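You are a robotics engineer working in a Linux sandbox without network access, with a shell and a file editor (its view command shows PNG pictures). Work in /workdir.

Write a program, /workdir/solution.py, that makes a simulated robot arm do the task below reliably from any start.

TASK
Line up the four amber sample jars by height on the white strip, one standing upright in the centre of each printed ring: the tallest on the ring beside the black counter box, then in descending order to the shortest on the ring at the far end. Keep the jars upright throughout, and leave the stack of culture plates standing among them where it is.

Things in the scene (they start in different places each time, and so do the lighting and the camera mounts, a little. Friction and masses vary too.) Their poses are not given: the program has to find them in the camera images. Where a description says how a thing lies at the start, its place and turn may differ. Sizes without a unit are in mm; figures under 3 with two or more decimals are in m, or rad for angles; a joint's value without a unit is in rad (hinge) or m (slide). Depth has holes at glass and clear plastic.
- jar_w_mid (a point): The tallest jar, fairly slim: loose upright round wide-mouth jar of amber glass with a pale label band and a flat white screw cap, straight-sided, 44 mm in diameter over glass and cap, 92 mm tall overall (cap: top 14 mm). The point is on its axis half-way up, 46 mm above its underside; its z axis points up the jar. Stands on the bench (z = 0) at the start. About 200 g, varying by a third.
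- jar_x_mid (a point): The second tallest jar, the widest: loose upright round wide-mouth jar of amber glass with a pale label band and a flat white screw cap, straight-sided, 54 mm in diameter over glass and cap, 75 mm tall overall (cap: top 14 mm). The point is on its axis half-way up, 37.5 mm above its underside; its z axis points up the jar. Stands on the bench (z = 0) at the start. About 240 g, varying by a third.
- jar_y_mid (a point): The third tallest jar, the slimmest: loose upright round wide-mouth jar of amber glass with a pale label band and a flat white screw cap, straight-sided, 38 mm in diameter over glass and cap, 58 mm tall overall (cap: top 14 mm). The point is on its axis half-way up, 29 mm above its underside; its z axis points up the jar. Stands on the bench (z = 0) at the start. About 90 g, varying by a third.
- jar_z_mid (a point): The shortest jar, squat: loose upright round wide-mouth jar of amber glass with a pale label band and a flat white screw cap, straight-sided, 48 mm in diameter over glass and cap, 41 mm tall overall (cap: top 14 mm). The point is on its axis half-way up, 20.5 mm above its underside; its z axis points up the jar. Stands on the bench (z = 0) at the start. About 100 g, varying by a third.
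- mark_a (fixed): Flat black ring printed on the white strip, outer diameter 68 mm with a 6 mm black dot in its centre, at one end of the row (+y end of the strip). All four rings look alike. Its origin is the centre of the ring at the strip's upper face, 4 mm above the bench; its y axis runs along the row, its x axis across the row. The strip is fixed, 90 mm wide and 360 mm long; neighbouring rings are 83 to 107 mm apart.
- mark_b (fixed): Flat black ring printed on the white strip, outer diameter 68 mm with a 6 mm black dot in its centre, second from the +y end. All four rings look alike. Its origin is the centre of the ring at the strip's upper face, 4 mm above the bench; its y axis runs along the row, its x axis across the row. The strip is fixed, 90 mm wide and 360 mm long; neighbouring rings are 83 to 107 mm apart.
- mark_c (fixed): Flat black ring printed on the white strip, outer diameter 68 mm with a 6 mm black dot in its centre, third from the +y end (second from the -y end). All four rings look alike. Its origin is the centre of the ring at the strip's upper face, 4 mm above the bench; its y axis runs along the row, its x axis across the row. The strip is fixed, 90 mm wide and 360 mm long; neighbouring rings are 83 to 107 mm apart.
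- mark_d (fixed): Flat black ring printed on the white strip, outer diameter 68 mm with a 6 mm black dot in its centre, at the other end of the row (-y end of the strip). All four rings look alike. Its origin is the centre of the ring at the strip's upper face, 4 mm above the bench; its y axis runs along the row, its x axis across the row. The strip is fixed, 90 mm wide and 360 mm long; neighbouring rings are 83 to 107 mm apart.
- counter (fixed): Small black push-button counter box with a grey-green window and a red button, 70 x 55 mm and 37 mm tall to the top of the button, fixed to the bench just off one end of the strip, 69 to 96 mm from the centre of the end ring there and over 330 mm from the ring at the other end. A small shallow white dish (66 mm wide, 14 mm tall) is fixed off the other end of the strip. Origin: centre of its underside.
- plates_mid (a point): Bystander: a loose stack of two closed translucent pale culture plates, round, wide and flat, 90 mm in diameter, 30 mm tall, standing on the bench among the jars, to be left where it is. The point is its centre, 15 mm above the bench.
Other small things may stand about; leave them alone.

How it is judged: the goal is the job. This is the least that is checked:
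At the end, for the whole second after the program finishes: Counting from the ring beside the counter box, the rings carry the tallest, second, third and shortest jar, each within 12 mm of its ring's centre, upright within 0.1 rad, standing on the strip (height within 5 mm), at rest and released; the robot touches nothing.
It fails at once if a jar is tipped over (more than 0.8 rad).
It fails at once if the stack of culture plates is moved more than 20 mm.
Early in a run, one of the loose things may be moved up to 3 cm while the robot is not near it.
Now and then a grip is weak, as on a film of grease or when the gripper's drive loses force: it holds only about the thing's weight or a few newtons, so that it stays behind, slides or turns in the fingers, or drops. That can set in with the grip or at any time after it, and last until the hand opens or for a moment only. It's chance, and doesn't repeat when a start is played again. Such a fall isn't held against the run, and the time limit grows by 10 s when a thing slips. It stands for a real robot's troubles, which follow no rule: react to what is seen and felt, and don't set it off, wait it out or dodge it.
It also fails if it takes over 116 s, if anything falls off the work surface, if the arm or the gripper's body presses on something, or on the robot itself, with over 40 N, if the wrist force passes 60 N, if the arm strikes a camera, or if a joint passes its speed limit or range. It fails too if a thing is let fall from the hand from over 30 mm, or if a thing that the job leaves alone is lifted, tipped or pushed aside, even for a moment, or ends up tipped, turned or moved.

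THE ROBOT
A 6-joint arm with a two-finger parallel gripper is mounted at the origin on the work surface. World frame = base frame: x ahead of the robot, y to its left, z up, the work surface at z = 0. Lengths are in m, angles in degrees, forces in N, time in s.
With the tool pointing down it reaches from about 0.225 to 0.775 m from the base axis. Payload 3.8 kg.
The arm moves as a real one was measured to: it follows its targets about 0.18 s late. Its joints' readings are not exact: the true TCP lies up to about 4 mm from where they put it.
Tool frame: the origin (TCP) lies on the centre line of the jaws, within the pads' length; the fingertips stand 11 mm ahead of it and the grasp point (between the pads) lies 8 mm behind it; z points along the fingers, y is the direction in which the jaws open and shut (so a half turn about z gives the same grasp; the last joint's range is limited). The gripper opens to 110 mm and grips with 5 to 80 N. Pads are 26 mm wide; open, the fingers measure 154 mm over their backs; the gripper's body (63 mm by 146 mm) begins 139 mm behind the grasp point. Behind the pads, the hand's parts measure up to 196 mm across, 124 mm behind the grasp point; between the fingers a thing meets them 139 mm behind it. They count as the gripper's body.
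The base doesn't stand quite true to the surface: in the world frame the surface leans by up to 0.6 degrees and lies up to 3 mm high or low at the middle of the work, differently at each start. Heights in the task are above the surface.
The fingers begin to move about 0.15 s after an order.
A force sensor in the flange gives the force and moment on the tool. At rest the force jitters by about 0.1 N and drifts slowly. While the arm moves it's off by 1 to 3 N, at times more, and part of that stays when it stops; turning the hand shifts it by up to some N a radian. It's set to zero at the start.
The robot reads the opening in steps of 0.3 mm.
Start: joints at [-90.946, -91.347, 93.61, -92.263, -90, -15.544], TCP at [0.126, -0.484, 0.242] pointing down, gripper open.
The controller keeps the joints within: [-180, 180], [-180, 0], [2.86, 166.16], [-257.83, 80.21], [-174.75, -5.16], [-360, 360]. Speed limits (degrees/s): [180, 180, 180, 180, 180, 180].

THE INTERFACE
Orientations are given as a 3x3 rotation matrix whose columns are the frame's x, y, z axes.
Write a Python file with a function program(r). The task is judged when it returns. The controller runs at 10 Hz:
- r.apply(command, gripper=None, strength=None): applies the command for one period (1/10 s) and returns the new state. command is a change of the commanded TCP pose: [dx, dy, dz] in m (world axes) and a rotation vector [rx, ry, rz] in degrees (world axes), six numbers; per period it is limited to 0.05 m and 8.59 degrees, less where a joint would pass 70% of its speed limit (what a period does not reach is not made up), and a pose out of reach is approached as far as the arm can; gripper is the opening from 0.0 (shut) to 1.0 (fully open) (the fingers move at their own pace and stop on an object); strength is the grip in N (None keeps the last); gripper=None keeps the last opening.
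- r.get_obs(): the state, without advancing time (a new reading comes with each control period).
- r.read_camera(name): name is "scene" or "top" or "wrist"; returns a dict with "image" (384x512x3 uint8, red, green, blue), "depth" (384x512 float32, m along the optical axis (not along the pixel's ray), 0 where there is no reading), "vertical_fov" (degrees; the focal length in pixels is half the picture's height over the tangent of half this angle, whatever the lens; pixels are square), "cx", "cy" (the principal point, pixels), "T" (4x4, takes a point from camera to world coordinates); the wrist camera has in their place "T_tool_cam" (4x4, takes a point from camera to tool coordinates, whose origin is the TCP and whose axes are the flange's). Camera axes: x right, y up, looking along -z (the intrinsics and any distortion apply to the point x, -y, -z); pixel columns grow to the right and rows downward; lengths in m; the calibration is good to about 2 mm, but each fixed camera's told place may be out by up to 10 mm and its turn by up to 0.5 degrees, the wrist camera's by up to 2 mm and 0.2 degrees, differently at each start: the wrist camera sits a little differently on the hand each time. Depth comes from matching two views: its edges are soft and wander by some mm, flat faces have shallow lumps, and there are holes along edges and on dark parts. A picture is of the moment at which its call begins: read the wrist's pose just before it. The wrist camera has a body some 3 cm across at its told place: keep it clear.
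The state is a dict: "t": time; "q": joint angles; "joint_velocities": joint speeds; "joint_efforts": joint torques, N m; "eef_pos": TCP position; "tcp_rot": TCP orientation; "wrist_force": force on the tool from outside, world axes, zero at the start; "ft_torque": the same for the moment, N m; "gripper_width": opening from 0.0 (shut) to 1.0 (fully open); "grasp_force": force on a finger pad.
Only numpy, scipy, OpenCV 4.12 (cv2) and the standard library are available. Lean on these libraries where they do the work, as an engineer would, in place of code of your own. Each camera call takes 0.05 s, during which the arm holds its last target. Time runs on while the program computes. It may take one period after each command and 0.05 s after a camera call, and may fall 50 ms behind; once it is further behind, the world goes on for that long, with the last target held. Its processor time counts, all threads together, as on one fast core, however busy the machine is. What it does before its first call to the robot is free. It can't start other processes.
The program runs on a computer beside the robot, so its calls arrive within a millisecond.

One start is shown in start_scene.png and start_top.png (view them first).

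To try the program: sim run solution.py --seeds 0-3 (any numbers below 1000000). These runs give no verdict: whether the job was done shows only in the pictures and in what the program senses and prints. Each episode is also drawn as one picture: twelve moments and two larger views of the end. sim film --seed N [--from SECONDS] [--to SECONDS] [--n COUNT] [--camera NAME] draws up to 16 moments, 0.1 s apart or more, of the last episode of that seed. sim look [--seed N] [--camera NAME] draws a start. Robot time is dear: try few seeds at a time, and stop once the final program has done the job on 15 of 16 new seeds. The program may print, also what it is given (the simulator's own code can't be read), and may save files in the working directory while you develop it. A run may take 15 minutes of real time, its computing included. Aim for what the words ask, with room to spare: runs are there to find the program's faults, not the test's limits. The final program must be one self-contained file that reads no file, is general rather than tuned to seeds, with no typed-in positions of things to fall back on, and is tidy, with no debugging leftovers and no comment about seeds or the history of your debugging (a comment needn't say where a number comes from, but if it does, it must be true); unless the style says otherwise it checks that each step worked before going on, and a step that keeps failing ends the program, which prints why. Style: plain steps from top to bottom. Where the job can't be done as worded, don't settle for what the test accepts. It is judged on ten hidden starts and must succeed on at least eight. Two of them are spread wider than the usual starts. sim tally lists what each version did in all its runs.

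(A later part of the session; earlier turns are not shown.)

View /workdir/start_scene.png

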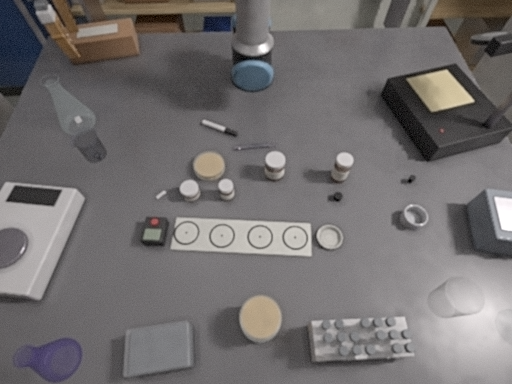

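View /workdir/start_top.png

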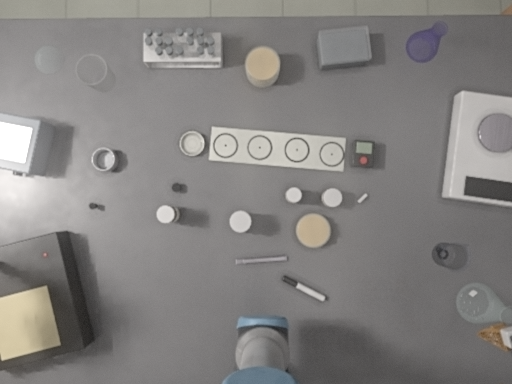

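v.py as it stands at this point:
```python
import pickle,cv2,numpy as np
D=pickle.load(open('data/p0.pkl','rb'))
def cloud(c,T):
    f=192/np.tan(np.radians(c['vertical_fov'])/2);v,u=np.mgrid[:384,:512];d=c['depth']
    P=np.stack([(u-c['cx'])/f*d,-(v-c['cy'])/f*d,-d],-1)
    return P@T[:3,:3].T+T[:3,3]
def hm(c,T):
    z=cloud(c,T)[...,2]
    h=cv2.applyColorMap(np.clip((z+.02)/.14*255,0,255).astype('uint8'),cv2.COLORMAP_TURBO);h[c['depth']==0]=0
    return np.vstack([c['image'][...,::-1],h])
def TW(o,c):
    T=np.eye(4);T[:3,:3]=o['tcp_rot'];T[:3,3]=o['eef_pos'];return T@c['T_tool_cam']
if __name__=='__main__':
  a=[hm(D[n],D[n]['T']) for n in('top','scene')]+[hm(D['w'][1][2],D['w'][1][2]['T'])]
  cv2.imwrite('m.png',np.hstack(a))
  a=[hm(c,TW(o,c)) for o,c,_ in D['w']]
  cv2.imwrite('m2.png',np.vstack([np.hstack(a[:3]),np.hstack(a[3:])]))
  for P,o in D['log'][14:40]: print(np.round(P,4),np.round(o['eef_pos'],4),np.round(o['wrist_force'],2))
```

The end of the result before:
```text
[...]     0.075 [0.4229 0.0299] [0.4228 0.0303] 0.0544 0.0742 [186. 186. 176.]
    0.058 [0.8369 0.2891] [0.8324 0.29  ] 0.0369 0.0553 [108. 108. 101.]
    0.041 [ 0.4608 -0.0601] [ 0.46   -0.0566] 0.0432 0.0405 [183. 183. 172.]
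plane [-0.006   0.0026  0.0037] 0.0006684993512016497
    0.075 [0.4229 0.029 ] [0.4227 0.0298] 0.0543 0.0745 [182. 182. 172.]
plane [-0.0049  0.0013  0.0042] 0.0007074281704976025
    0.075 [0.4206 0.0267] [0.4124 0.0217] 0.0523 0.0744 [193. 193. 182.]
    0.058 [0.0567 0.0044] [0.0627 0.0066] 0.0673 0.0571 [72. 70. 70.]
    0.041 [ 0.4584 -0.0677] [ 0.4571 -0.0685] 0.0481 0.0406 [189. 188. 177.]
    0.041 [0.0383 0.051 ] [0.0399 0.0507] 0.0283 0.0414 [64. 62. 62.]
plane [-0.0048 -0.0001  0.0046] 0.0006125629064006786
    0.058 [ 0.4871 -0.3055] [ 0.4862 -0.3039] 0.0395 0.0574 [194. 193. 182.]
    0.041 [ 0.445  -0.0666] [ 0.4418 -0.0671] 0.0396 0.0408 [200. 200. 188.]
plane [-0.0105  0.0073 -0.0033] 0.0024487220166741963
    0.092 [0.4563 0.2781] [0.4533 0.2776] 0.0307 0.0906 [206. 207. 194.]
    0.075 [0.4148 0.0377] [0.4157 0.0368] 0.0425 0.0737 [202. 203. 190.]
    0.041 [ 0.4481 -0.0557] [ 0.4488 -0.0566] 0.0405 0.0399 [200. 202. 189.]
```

```bash
cd /workdir; cat > solution.py <<'E'
"""Line up four jars by height on the printed rings, the tallest beside the counter box.

The top camera says where to look; the wrist camera measures. Each jar is taken from above and
carried low, round whatever stands in the way, while the wrist camera watches it in the fingers.
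Lengths are in m and angles in rad.
"""
from dataclasses import dataclass
from itertools import combinations

import cv2
import numpy as np
from scipy import ndimage, sparse
from scipy.sparse.csgraph import dijkstra
from scipy.spatial.transform import Rotation

# The things
JAR_SIZES = [("tallest", 0.092, 0.044), ("second", 0.075, 0.054),
             ("third", 0.058, 0.038), ("shortest", 0.041, 0.048)]   # name, height, diameter
STRIP_TOP = 0.004
RING_RADIUS = 0.0325        # to the middle of the printed line
PLATES_HEIGHT = 0.030

# The robot
FINGERTIP = 0.011           # ahead of the TCP
PAD_HALF_WIDTH = 0.013
REACH = (0.24, 0.76)
TIME_LIMIT = 116.0

# The way of working
SURVEY_Z, LOOK_Z, HOVER_Z = 0.28, 0.18, 0.15    # TCP heights, all clear of the tallest jar
GRIP_FORCE = 25.0
JAW_GAP = 0.010             # between each open pad and the jar
CARRY_HEIGHT = 0.018        # of the jar's underside above a clear bench
CARRY_STEP = 0.016          # between two pictures of the carried jar
SLIP_SHIFT, SLIP_TURN = 0.004, np.radians(6)
ON_RING = 0.006
MAX_TRIES = 5

# The map of what stands on the bench
CELL = 0.005
GRID = np.stack(np.meshgrid(np.arange(0.0, 0.8, CELL), np.arange(-0.65, 0.65, CELL),
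                            indexing="ij"), axis=-1)
FLAT = 0.007                # anything lower is bench or strip
UP = np.array([0.0, 0.0, 1.0])


class Stop(Exception):
    """A step cannot be done; the message says why."""


@dataclass(eq=False)
class Jar:
    name: str
    height: float
    diameter: float
    xy: np.ndarray = None       # centre of the cap as last seen
    foot: float = 0.0           # height of its underside above the bench
    ring: np.ndarray = None     # where it belongs
    tries: int = 0

    @property
    def radius(self):
        return self.diameter / 2

    @property
    def tip_height(self):
        """Of the fingertips above the jar's underside, when it is gripped."""
        return max(self.height - 0.040, 0.012)

    @property
    def ring_error(self):
        return np.linalg.norm(self.xy - self.ring)


def disc(radius):
    """A round structuring element; the radius is in pixels."""
    size = 2 * int(round(radius)) + 1
    return cv2.getStructuringElement(cv2.MORPH_ELLIPSE, (size, size))


def angle_between(a, b):
    return np.arccos(np.clip(a @ b, -1, 1))


def fit_plane(points):
    """(a, b, c) of z = a x + b y + c through most of the points."""
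    basis = np.c_[points[:, :2], np.ones(len(points))]
    plane = np.array([0.0, 0.0, np.median(points[:, 2])])
    for _ in range(5):
        error = np.abs(points[:, 2] - basis @ plane)
        near = error <= 2.5 * np.median(error)
        plane = np.linalg.lstsq(basis[near], points[near, 2], rcond=None)[0]
    return plane


def plane_z(plane, xy):
    return xy[..., 0] * plane[0] + xy[..., 1] * plane[1] + plane[2]


# ---------------------------------------------------------------------------------- moving

def hand_down(yaw):
    """The tool pointing down; at yaw 0 the jaws open along the world's x axis."""
    return Rotation.from_euler("z", yaw).as_matrix() @ np.array([[0, 1, 0], [1, 0, 0], [0, 0, -1.0]])


def eased(steps):
    """Shares of a move, one for each period, starting and ending gently."""
    u = np.arange(1, steps + 1) / steps
    return u * u * (3 - 2 * u)


class Arm:
    """Keeps the commanded pose, so that moves can be given as absolute poses."""

    def __init__(self, robot):
        self.robot = robot
        self.state = robot.get_obs()
        self.pos, self.rot = self.state["eef_pos"], self.state["tcp_rot"]

    @property
    def jaw_width(self):
        return 0.110 * self.state["gripper_width"]

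    def step(self, pos, rot=None):
        rot = self.rot if rot is None else rot
        turn = Rotation.from_matrix(rot @ self.rot.T).as_rotvec(degrees=True)
        self.state = self.robot.apply([*(pos - self.pos), *turn])
        self.pos, self.rot = pos, rot

    def settle(self):
        for _ in range(12):
            self.step(self.pos)
            if np.abs(self.state["joint_velocities"]).max() < 0.6:
                break

    def halt(self):
        """Stop where the arm is now rather than at its target, which runs ahead of it."""
        self.step(self.state["eef_pos"])
        self.settle()

    def move(self, pos, rot=None, speed=0.3, settle=True):
        """Move in a straight line, at most at the given speed."""
        pos, rot = np.array(pos, float), self.rot if rot is None else rot
        start, start_rot = self.pos, self.rot
        turn = Rotation.from_matrix(rot @ start_rot.T).as_rotvec()
        seconds = 1.5 * max(np.linalg.norm(pos - start) / speed, np.linalg.norm(turn) / 1.0)
        for share in eased(max(3, int(np.ceil(10 * seconds)))):
            self.step(start + share * (pos - start),
                      Rotation.from_rotvec(share * turn).as_matrix() @ start_rot)
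        if settle:
            self.settle()
            if np.linalg.norm(self.state["eef_pos"] - pos) > 0.005:
                raise Stop(f"the arm did not reach {np.round(pos, 3)}")

    def lower(self, z, speed, force):
        """Go down to z, or until pushed back with the given force; True if it was pushed back."""
        start, at_rest = self.pos, self.state["wrist_force"][2]
        steps = max(3, int(np.ceil(15 * abs(start[2] - z) / speed)))
        for share in [*eased(steps), 1, 1, 1]:
            self.step(start + share * (z - start[2]) * UP)
            if self.state["wrist_force"][2] - at_rest > force:
                self.halt()
                return True
        return False

    def rise(self, z):
        self.move([*self.pos[:2], z], speed=0.2)

    def order_jaws(self, width):
        self.state = self.robot.apply([0] * 6, gripper=min(width / 0.110, 1.0), strength=GRIP_FORCE)

    def set_jaws(self, width):
        """Order an opening and wait until the fingers stand still."""
        self.order_jaws(width)
        for period in range(25):
            before = self.jaw_width
            self.step(self.pos)
            if period >= 2 and abs(self.jaw_width - before) < 0.0004:
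                break


# ---------------------------------------------------------------------------------- seeing

def pixel_rays(shot, stride=1):
    """Each pixel's direction in the camera frame, scaled to unit depth."""
    rows, cols = shot["depth"].shape
    focal = rows / 2 / np.tan(np.radians(shot["vertical_fov"]) / 2)
    v, u = np.mgrid[:rows:stride, :cols:stride]
    return np.dstack([(u - shot["cx"]) / focal, (shot["cy"] - v) / focal, -np.ones(u.shape)]), focal


def tool_points(shot, stride=1):
    """The points of a wrist picture in the tool frame; NaN where there is no depth."""
    depth, mount = shot["depth"][::stride, ::stride], shot["T_tool_cam"]
    points = pixel_rays(shot, stride)[0] * np.where(depth > 0, depth, np.nan)[..., None]
    return points @ mount[:3, :3].T + mount[:3, 3]


class View:
    """One picture in world coordinates, with heights measured from the bench seen in it."""

    def __init__(self, robot, camera):
        state = robot.get_obs()
        self.shot = shot = robot.read_camera(camera)
        self.hand = np.zeros(shot["depth"].shape, bool)
        if camera == "wrist":
            self.rot = state["tcp_rot"] @ shot["T_tool_cam"][:3, :3]
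            self.origin = state["tcp_rot"] @ shot["T_tool_cam"][:3, 3] + state["eef_pos"]
            local = tool_points(shot)
            hand = (local[..., 2] < FINGERTIP + 0.008) & (np.abs(local[..., 0]) < 0.06)
            self.hand = cv2.dilate(hand.astype(np.uint8), disc(4)) > 0
        else:
            self.rot, self.origin = shot["T"][:3, :3], shot["T"][:3, 3]
        rays, self.focal = pixel_rays(shot)
        self.rays = rays @ self.rot.T
        self.gray = cv2.cvtColor(shot["image"], cv2.COLOR_RGB2GRAY).astype(np.float32)
        self.hole = shot["depth"] <= 0
        self.points = self.origin + self.rays * shot["depth"][..., None]
        self.bench = fit_plane(self.points[~self.hole & (np.abs(self.points[..., 2]) < 0.03)][::20])
        self.height = self.points[..., 2] - plane_z(self.bench, self.points)
        self.height[self.hole] = np.nan

    def pixels(self, xy, height):
        """Where places at a height above the bench lie in the picture, as (column, row)."""
        points = np.concatenate([xy, (plane_z(self.bench, xy) + height)[..., None]], axis=-1)
        local = (points - self.origin) @ self.rot
        scaled = self.focal * local[..., :2] / -local[..., 2:] * [1, -1]
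        return (scaled + [self.shot["cx"], self.shot["cy"]]).astype(np.float32)


def find_jar(view, jar, slack):
    """Look for a round cap of the jar's size at the jar's height, and note where it is.

    slack is how much smaller than it is the cap may look. Returns whether it was found.
    """
    level = (np.abs(view.height - jar.height - STRIP_TOP / 2) < 0.008) & ~view.hand
    level &= view.gray > 0.8 * np.median(view.gray[::8, ::8])
    level = cv2.morphologyEx(level.astype(np.uint8), cv2.MORPH_OPEN, disc(1))
    count, labels, stats, _ = cv2.connectedComponentsWithStats(level)
    caps = []
    for label in range(1, count):
        if stats[label, cv2.CC_STAT_AREA] < 50:
            continue
        blob = labels == label
        outline = cv2.convexHull(view.points[blob][:, :2].astype(np.float32))
        centre, radius = cv2.minEnclosingCircle(outline)
        roundness = cv2.contourArea(outline) / (np.pi * radius ** 2)
        if (-slack < 2 * radius - jar.diameter < 0.008 and roundness > 0.72
                and REACH[0] - 0.03 < np.hypot(*centre) < REACH[1] + 0.03):
            caps.append((roundness, np.array(centre), np.median(view.height[blob])))
    if caps:
        _, jar.xy, top = max(caps, key=lambda cap: cap[0])
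        jar.foot = np.clip(top - jar.height, 0, STRIP_TOP)
    return bool(caps)


def ring_scores(view, centre, reach, step):
    """How well a printed ring fits at each place of a square on the strip's level: places, scores."""
    offsets = np.arange(-reach, reach, step)
    places = centre + np.stack(np.meshgrid(offsets, offsets, indexing="ij"), axis=-1)
    pixels = view.pixels(places, STRIP_TOP)
    gray = cv2.remap(view.gray, pixels, None, cv2.INTER_LINEAR, borderMode=cv2.BORDER_REPLICATE)
    raised = cv2.dilate((view.height > 0.015).astype(np.uint8), disc(4))
    hidden = cv2.remap(raised, pixels, None, cv2.INTER_NEAREST, borderValue=1)
    paper = cv2.morphologyEx(gray, cv2.MORPH_CLOSE, disc(0.005 / step))
    ink = (1 - gray / np.maximum(paper, 1)) * (hidden == 0)
    span = np.arange(-round(0.04 / step), round(0.04 / step) + 1) * step
    ring = np.exp(-((np.hypot(*np.meshgrid(span, span)) - RING_RADIUS) / 0.0015) ** 2)
    return places, cv2.filter2D(ink, -1, ring / ring.sum(), borderType=cv2.BORDER_CONSTANT)


def measure_ring(view, guess, within, least_score):
    """The centre of the ring near the guess, or None if too little of it shows."""
    places, scores = ring_scores(view, guess, within + 0.04, 0.001)
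    scores[np.linalg.norm(places - guess, axis=-1) > within] = 0
    best = np.unravel_index(scores.argmax(), scores.shape)
    return places[best] if scores[best] > least_score else None


def find_row(view):
    """The four rings in the top picture, starting from the one beside the counter box."""
    places, scores = ring_scores(view, np.array([0.4, 0.0]), 0.6, 0.002)
    peaks = (scores == ndimage.maximum_filter(scores, 25)) & (scores > 0.4 * scores.max())
    places, scores = places[peaks], scores[peaks]
    rows = []
    for four in combinations(np.argsort(-scores)[:8], 4):
        rings = places[list(four)]
        rings = rings[np.argsort(rings[:, 1])]
        gaps = np.linalg.norm(np.diff(rings, axis=0), axis=1)
        bend = np.linalg.svd(rings - rings.mean(axis=0))[1][1]
        if gaps.min() > 0.075 and gaps.max() < 0.115 and bend < 0.015:
            rows.append((scores[list(four)].sum(), rings))
    if not rows:
        raise Stop("no row of four rings is in sight")
    rings = max(rows, key=lambda row: row[0])[1]

    along = (rings[3] - rings[0]) / np.linalg.norm(rings[3] - rings[0])
    box = (view.height > 0.018) & (view.height < 0.045) & (view.gray < 0.8 * np.median(view.gray))
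    first, last = (np.sum(np.linalg.norm(view.points[box][:, :2] - end, axis=1) < 0.05)
                   for end in (rings[0] - 0.082 * along, rings[3] + 0.082 * along))
    if max(first, last) < 2 * min(first, last) + 20:
        raise Stop("cannot tell at which end of the strip the counter box is")
    return rings if first > last else rings[::-1]


def held_cap(shot, jar):
    """Centre and upward axis, in the tool frame, of the cap between the fingers; None if it is gone."""
    points = tool_points(shot, stride=2).reshape(-1, 3)
    x, y, z = points.T
    points = points[(np.abs(y) < jar.radius - 0.005) & (np.abs(x) < jar.radius + 0.025)
                    & (z > -0.06) & (z < 0.025)]
    middle = points[np.hypot(points[:, 0], points[:, 1]) < 0.7 * jar.radius]
    if len(middle) < 25:
        return None
    plane = fit_plane(middle)
    cap = points[np.abs(points[:, 2] - plane_z(plane, points)) < 0.003]
    centre = np.array(cv2.minEnclosingCircle(cap[:, :2].astype(np.float32))[0])
    axis = np.array([plane[0], plane[1], -1.0])
    return np.append(centre, plane_z(plane, centre)), axis / np.linalg.norm(axis)


class Bench:
    """What is known of the bench: the jars, and a height map of everything else."""

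    def __init__(self, jars):
        self.jars = jars
        self.plane = None
        self.things = np.zeros(GRID.shape[:2], np.float32)

    def update(self, view):
        """Take in a wrist picture made with an empty hand; returns the jars seen in it."""
        self.plane = view.bench
        seen = [jar for jar in self.jars if find_jar(view, jar, slack=0.005)]

        ignore = view.hand.astype(np.uint8)
        turn = np.linspace(0, 2 * np.pi, 24)
        for jar in self.jars:
            rim = jar.xy + (jar.radius + 0.005) * np.c_[np.cos(turn), np.sin(turn)]
            outline = np.vstack([view.pixels(rim, 0.0), view.pixels(rim, jar.height + jar.foot)])
            cv2.fillConvexPoly(ignore, cv2.convexHull(outline.astype(np.int32)), 1)
        solid = ~view.hole & (ignore == 0)

        # Clear things, such as the plates, give no depth: they are the wide holes in it.
        clear = cv2.morphologyEx((view.hole & (ignore == 0)).astype(np.uint8), cv2.MORPH_OPEN, disc(5)) > 0
        drop = plane_z(view.bench, view.origin) + PLATES_HEIGHT - view.origin[2]
        clear_points = view.origin + view.rays[clear] * drop / view.rays[clear][:, 2:]

        cells = cell_of(np.vstack([view.points[solid], clear_points])[:, :2])
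        heights = np.append(view.height[solid], np.full(len(clear_points), PLATES_HEIGHT))
        on_map = np.all((cells >= 0) & (cells < self.things.shape), axis=1)
        fresh = np.full(self.things.shape, -np.inf)
        np.maximum.at(fresh, tuple(cells[on_map].T), heights[on_map])
        self.things = np.where(np.isfinite(fresh), fresh, self.things).astype(np.float32)
        for jar in seen:
            self.things[np.linalg.norm(GRID - jar.xy, axis=-1) < jar.radius + 0.005] = 0
        return seen

    def obstacles(self, jar):
        """The height map of all that is in this jar's way, the other jars included."""
        heights = np.where(self.things > FLAT, self.things, 0).astype(np.float32)
        for other in self.jars:
            if other is not jar:
                heights[np.linalg.norm(GRID - other.xy, axis=-1) < other.radius] = other.height + other.foot
        return heights


# -------------------------------------------------------------------------------- planning

def cell_of(xy):
    return np.round((xy - GRID[0, 0]) / CELL).astype(int)


def finger_thickness(above_tip):
    """The fingers are wedges, thin at their tips."""
    return np.clip(0.008 + 0.45 * above_tip, 0.008, 0.042)


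def finger_room(obstacles, jar, xy, yaw):
    """The least distance from the open fingers to anything else, were the jar gripped at xy."""
    tall = obstacles > jar.tip_height - 0.006
    x, y = np.abs((GRID[tall] - xy) @ hand_down(yaw)[:2, :2]).T
    back = jar.radius + JAW_GAP + finger_thickness(obstacles[tall] - jar.tip_height)
    return np.hypot(np.maximum(x - PAD_HALF_WIDTH, 0), np.maximum(y - back, 0)).min(initial=1.0)


def choose_yaw(obstacles, jar):
    """The turn of the hand that leaves the fingers most room, at the jar and at its ring, and that room."""
    yaws = np.radians(np.arange(-90, 91, 7.5))
    rooms = np.array([min(finger_room(obstacles, jar, jar.xy, yaw),
                          finger_room(obstacles, jar, jar.ring, yaw), 0.025) for yaw in yaws])
    best = np.argmax(rooms - 0.002 * np.abs(yaws))
    return yaws[best], rooms[best]


def lift_needed(obstacles, jar, yaw):
    """For each cell, how high the jar's underside must be for jar and fingers to clear everything."""
    margin = 0.007
    span = np.arange(-18, 19) * CELL
    around = np.stack(np.meshgrid(span, span, indexing="ij"), axis=-1)
    x, y = np.moveaxis(np.abs(around @ hand_down(yaw)[:2, :2]), -1, 0)
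    tops = cv2.dilate(obstacles, (np.hypot(x, y) < jar.radius + margin).astype(np.uint8))
    for above_tip in (0.0, 0.02, 0.04, 0.06):
        fingers = (x < PAD_HALF_WIDTH + margin) & (y < jar.radius + finger_thickness(above_tip + 0.02) + margin)
        tops = np.maximum(tops, cv2.dilate(obstacles, fingers.astype(np.uint8)) - jar.tip_height - above_tip)
    return np.where(tops > 0, np.maximum(tops + 0.012, CARRY_HEIGHT), 0)


def plan_carry(obstacles, jar, yaw):
    """A smooth way to the jar's ring that goes round things where it can and over them where it must.

    Returns rows of x, y and the height of the jar's underside, one for each carrying step.
    """
    lift = lift_needed(obstacles, jar, yaw)
    cost = 1 + 600 * lift + 5 * np.exp(-ndimage.distance_transform_edt(lift == 0) * CELL / 0.015)
    radius = np.linalg.norm(GRID, axis=-1)
    cost[(radius < REACH[0]) | (radius > REACH[1])] = 1e4

    index = np.arange(cost.size).reshape(cost.shape)
    here = index[1:-1, 1:-1].ravel()
    moves = [(0, 1), (1, 0), (1, 1), (1, -1)]
    there = np.concatenate([here + i * cost.shape[1] + j for i, j in moves])
    length = np.repeat([np.hypot(*move) for move in moves], len(here))
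    here = np.tile(here, len(moves))
    graph = sparse.csr_matrix((length * (cost.flat[here] + cost.flat[there]), (here, there)), (cost.size,) * 2)
    start, goal = index[tuple(cell_of(jar.xy))], index[tuple(cell_of(jar.ring))]
    towards_goal = dijkstra(graph, directed=False, indices=goal, return_predecessors=True)[1]
    cells = [start]
    while cells[-1] != goal:
        cells.append(towards_goal[cells[-1]])

    way = ndimage.gaussian_filter1d(GRID.reshape(-1, 2)[cells], 2.5, axis=0, mode="nearest")
    way = np.vstack([jar.xy, way[1:-1], jar.ring])
    along = np.append(0, np.cumsum(np.linalg.norm(np.diff(way, axis=0), axis=1)))
    needed = lift[tuple(cell_of(way).T)]
    ramps = needed - np.maximum(np.abs(along[:, None] - along) - CARRY_STEP, 0)
    way = np.c_[way, np.maximum(ramps.max(axis=1), CARRY_HEIGHT)]

    along = np.append(0, np.cumsum(np.linalg.norm(np.diff(way, axis=0), axis=1)))
    count = np.arange(int(along[-1] / CARRY_STEP) + 4)
    stops = np.append(0, np.cumsum(np.minimum(np.minimum(count + 1, count[::-1] + 1), 4)))
    return np.column_stack([np.interp(stops / stops[-1] * along[-1], along, column) for column in way.T])


# ----------------------------------------------------------------------------------- steps

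def look(arm, bench):
    """Take a wrist picture with the empty hand and bring the jars, rings and map up to date."""
    view = View(arm.robot, "wrist")
    for jar in bench.jars:
        ring = measure_ring(view, jar.ring, within=0.03, least_score=0.3)
        if ring is not None:
            jar.ring = ring
    return bench.update(view)


def look_at(arm, bench, xy, z, rot):
    """Look at a place from beside it, so that the fingers hide nothing near it."""
    target = xy + 0.08 * rot[:2, 0]
    radius = np.linalg.norm(target)
    target *= np.clip(radius, REACH[0] + 0.03, REACH[1] - 0.03) / radius
    arm.move([*target, z], rot)
    return look(arm, bench)


def survey(arm, bench, places, stops):
    """Look over the part of the bench that holds the places; returns the jars seen."""
    low, high = np.min(places, axis=0), np.max(places, axis=0)
    ys = np.linspace(low[1] + 0.05, high[1] - 0.05, stops)
    seen = []
    for y in ys if arm.pos[1] < ys.mean() else ys[::-1]:
        seen += look_at(arm, bench, np.array([(low[0] + high[0]) / 2, y]), SURVEY_Z, hand_down(0))
    return seen


def next_jar(bench, waiting):
    """The waiting jar nearest to the row that the fingers have room for."""
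    rings = np.array([jar.ring for jar in bench.jars])
    waiting = sorted(waiting, key=lambda jar: np.linalg.norm(rings - jar.xy, axis=1).min())
    return max(waiting, key=lambda jar: min(choose_yaw(bench.obstacles(jar), jar)[1], 0.012))


def grip(arm, bench, jar):
    """Find the jar afresh and grip it from above. Returns the way to carry it, or None on a miss."""
    arm.order_jaws(jar.diameter + 2 * JAW_GAP)
    if jar not in look_at(arm, bench, jar.xy, LOOK_Z, arm.rot):
        if jar not in survey(arm, bench, [jar.xy - 0.15, jar.xy + 0.15], stops=2):
            raise Stop(f"the {jar.name} jar is nowhere to be seen standing upright")
    yaw, room = choose_yaw(bench.obstacles(jar), jar)
    if room < 0.003:
        print(f"no room for the fingers round the {jar.name} jar")
        return None
    arm.move([*jar.xy, HOVER_Z], hand_down(yaw))
    planned = jar.xy
    if jar not in look(arm, bench) or np.linalg.norm(jar.xy - planned) > 0.01:
        print(f"the {jar.name} jar is not where it was")
        return None
    way = plan_carry(bench.obstacles(jar), jar, yaw)
    arm.move([*jar.xy, HOVER_Z], settle=False)
    if arm.lower(plane_z(bench.plane, jar.xy) + jar.foot + jar.tip_height + FINGERTIP, speed=0.15, force=8):
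        print(f"the fingers met something on the way down to the {jar.name} jar")
        return None
    arm.set_jaws(0)
    if abs(arm.jaw_width - jar.diameter) > 0.008:
        print(f"the jaws shut to {arm.jaw_width * 1000:.0f} mm, which is not the {jar.name} jar")
        return None
    return way


def carry(arm, bench, jar, way):
    """Carry the gripped jar along the way, watching it; False, with the arm halted, if it slips."""
    gripped = held_cap(arm.robot.read_camera("wrist"), jar)
    if gripped is None:
        return False
    offset = arm.pos - [*jar.xy, plane_z(bench.plane, jar.xy) + jar.foot]
    rises = np.linspace(jar.foot, way[0, 2], 3 + int(way[0, 2] / 0.012))[1:]
    for x, y, height in [*((*jar.xy, rise) for rise in rises), way[0], *way]:
        arm.step(offset + [x, y, plane_z(bench.plane, np.array([x, y])) + height])
        cap = held_cap(arm.robot.read_camera("wrist"), jar)
        if (cap is None or abs(cap[0][2] - gripped[0][2]) > SLIP_SHIFT
                or angle_between(cap[1], gripped[1]) > SLIP_TURN):
            arm.halt()
            return False
    arm.settle()
    return True


def held_jar(arm, jar):
    """A wrist picture, and the underside's centre and the axis of the held jar in the world (or None)."""
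    view = View(arm.robot, "wrist")
    cap = held_cap(view.shot, jar)
    if cap is None:
        return view, None, None
    axis = arm.state["tcp_rot"] @ cap[1]
    if angle_between(axis, UP) < SLIP_TURN / 2:
        axis = UP
    return view, arm.state["eef_pos"] + arm.state["tcp_rot"] @ cap[0] - jar.height * axis, axis


def set_down(arm, jar, on_ring):
    """Stand the held jar upright on what is under it, first centring it over its ring if on_ring."""
    view, base, axis = held_jar(arm, jar)
    if base is None:
        return
    if axis is not UP:
        turn = Rotation.align_vectors([UP], [axis])[0].as_matrix()
        arm.move(base + turn @ (arm.pos - base), turn @ arm.rot, speed=0.05)
    gap = base[2] - plane_z(view.bench, base)
    jar.xy = base[:2]
    if on_ring and gap > STRIP_TOP + 0.004:
        ring = measure_ring(view, jar.ring, within=0.012, least_score=0.1)
        jar.ring = jar.ring if ring is None else ring
        arm.move(arm.pos + np.append(jar.ring - base[:2], 0), speed=0.05, settle=False)
        jar.xy = jar.ring
    on_bench = arm.pos[2] - gap
    if gap < STRIP_TOP + 0.005 or not arm.lower(on_bench + STRIP_TOP + 0.003, speed=0.05, force=6):
        arm.lower(on_bench + (STRIP_TOP if on_ring else 0) - 0.002, speed=0.01, force=3)


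def let_go(arm, jar):
    """Open the jaws and take the hand straight up."""
    arm.set_jaws(jar.diameter + 2 * JAW_GAP)
    if arm.jaw_width < jar.diameter + JAW_GAP:
        raise Stop("the jaws do not open")
    arm.rise(HOVER_Z)


def move_to_ring(arm, bench, jar):
    """One try at putting the jar on its ring; the picture at the end shows where it stands."""
    jar.tries += 1
    if jar.tries > MAX_TRIES:
        raise Stop(f"the {jar.name} jar is not on its ring after {MAX_TRIES} tries")
    way = grip(arm, bench, jar)
    if way is not None:
        arrived = carry(arm, bench, jar, way)
        if not arrived:
            print(f"the {jar.name} jar slipped: standing it down to grip it again")
        set_down(arm, jar, on_ring=arrived)
    let_go(arm, jar)
    if jar not in look(arm, bench):
        look_at(arm, bench, jar.xy, LOOK_Z, arm.rot)
    print(f"{arm.state['t']:.0f} s: the {jar.name} jar is {jar.ring_error * 1000:.1f} mm from its ring's centre")


def line_up(robot):
    arm = Arm(robot)
    jars = [Jar(*size) for size in JAR_SIZES]
    bench = Bench(jars)

    # 1. Find the rings, the counter box and the jars roughly, with the top camera.
    top = View(robot, "top")
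    for jar, ring in zip(jars, find_row(top)):
        jar.ring = ring
        if not find_jar(top, jar, slack=0.018):
            raise Stop(f"the top camera does not show the {jar.name} jar")

    # 2. Measure them, and map all else that stands about, with the wrist camera.
    arm.move([*arm.pos[:2], SURVEY_Z], settle=False)
    survey(arm, bench, [jar.xy for jar in jars] + [jar.ring for jar in jars], stops=3)

    while True:
        # 3. Move the jars one by one until each has been seen on its ring.
        while waiting := [jar for jar in jars if jar.ring_error > ON_RING]:
            move_to_ring(arm, bench, next_jar(bench, waiting))

        # 4. Check the whole row once more.
        seen = survey(arm, bench, [jar.ring for jar in jars], stops=2)
        for jar in jars:
            if jar not in seen and jar not in look_at(arm, bench, jar.ring, LOOK_Z, arm.rot):
                raise Stop(f"the {jar.name} jar is no longer seen standing on its ring")
        if all(jar.ring_error <= ON_RING for jar in jars):
            print("done:", ", ".join(f"{jar.name} {jar.ring_error * 1000:.1f} mm off" for jar in jars))
            return


def program(r):
    try:
        line_up(r)
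    except Stop as reason:
        print("stopped:", reason)
E
cat > dbg_tail.py <<'E'

import pickle, os, time
np.set_printoptions(precision=4,suppress=True,linewidth=150)
class Rec:
    def __init__(s,r): s.r=r; s.shots=[]; s.log=[]
    def get_obs(s): return s.r.get_obs()
    def apply(s,*a,**k):
        o=s.r.apply(*a,**k); s.log.append((a,k,o)); return o
    def read_camera(s,n):
        o=s.r.get_obs(); c=s.r.read_camera(n); s.shots.append((n,o,c)); return c
EV=[]
def wrap(name,show):
    f=globals()[name]
    def g(*a,**k):
        res=f(*a,**k); EV.append((name,REC.get_obs()['t'],len(REC.shots)-1,show(res,*a,**k))); return res
    globals()[name]=g
wrap('held_cap',lambda res,*a:res)
wrap('measure_ring',lambda res,v,g,**k:(g.copy(),res))
wrap('plan_carry',lambda res,o,j,y:(o,res,y,j.name))
wrap('grip',lambda res,arm,b,j:(j.name,j.xy,arm.jaw_width))
wrap('set_down',lambda res,arm,j,**k:(j.name,j.xy))
wrap('look',lambda res,*a:[(j.name,j.xy,round(j.foot,4)) for j in res])
_p=program
def program(r):
    global REC
    REC=Rec(r)
    try: _p(REC)
    finally:
        n='data/r%d.pkl'%len(os.listdir('data')); print(n)
        pickle.dump(dict(shots=REC.shots,log=REC.log,ev=EV),open(n,'wb'))
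E
cat > off.py <<'E'
import pickle,numpy as np,cv2,time
from solution import *
np.set_printoptions(precision=4,suppress=True,linewidth=150)
class Fake:
    def __init__(s,o,c): s.o=o;s.c=c
    def get_obs(s): return s.o
    def read_camera(s,n): return s.c
def V(n,o,c): return View(Fake(o,c),n)
if __name__=='__main__':
    D=pickle.load(open('data/p0.pkl','rb'))
    t=time.time();top=V('top',D['o'],D['top']);rings=find_row(top);print(rings,time.time()-t)
    p,s=ring_scores(top,np.array([.4,0]),.6,.002);pk=(s==ndimage.maximum_filter(s,25));i=np.argsort(-s[pk])[:8];print(np.c_[p[pk][i],s[pk][i]])
    jars=[Jar(*s) for s in JAR_SIZES]
    for j,r in zip(jars,rings): j.ring=r;print(find_jar(top,j,.018),j.xy)
    b=Bench(jars)
    for o,c,_ in D['w']:
        t=time.time();v=V('wrist',o,c);t1=time.time();seen=b.update(v);print([(j.name,j.xy) for j in seen],t1-t,time.time()-t1)
        for j in jars:
            p,s=ring_scores(v,j.ring,.07,.001);print('   ',p.reshape(-1,2)[s.argmax()],s.max())
    ims=[]
    for j in jars:
        ob=b.obstacles(j);t=time.time();y,room=choose_yaw(ob,j);t1=time.time();w=plan_carry(ob,j,y);print(y,room,len(w),w[:,2].max(),t1-t,time.time()-t1)
        im=cv2.applyColorMap(np.clip(ob*2500,0,255).astype('uint8'),cv2.COLORMAP_TURBO)
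        for c in cell_of(w[:,:2]): im[tuple(c)]=255
        ims.append(cv2.resize(im[::-1,::-1],None,fx=3,fy=3,interpolation=0))
    cv2.imwrite('m.png',np.vstack([np.hstack(ims[:2]),np.hstack(ims[2:])]))
E
python3 off.py
```

View /workdir/m.png

```text
[[ 0.64  -0.14 ]
 [ 0.61  -0.046]
 [ 0.578  0.044]
 [ 0.55   0.132]] 0.10089635848999023
[[ 0.61   -0.046   0.2799]
 [ 0.55    0.132   0.2698]
 [ 0.578   0.044   0.2638]
 [ 0.64   -0.14    0.2447]
 [ 0.51    0.208   0.1135]
 [ 0.578  -0.018   0.0866]
 [ 0.526   0.076   0.0823]
 [ 0.588  -0.104   0.082 ]]
False None
False None
False None
False None
Traceback (most recent call last):
  File "/workdir/off.py", line 17, in <module>
    t=time.time();v=V('wrist',o,c);t1=time.time();seen=b.update(v);print([(j.name,j.xy) for j in seen],t1-t,time.time()-t1)
                                                       ~~~~~~~~^^^
  File "/workdir/solution.py", line 339, in update
    rim = jar.xy + (jar.radius + 0.005) * np.c_[np.cos(turn), np.sin(turn)]
          ~~~~~~~^~~~~~~~~~~~~~~~~~~~~~~~~~~~~~~~~~~~~~~~~~~~~~~~~~~~~~~~~~
TypeError: unsupported operand type(s) for +: 'NoneType' and 'float'
```

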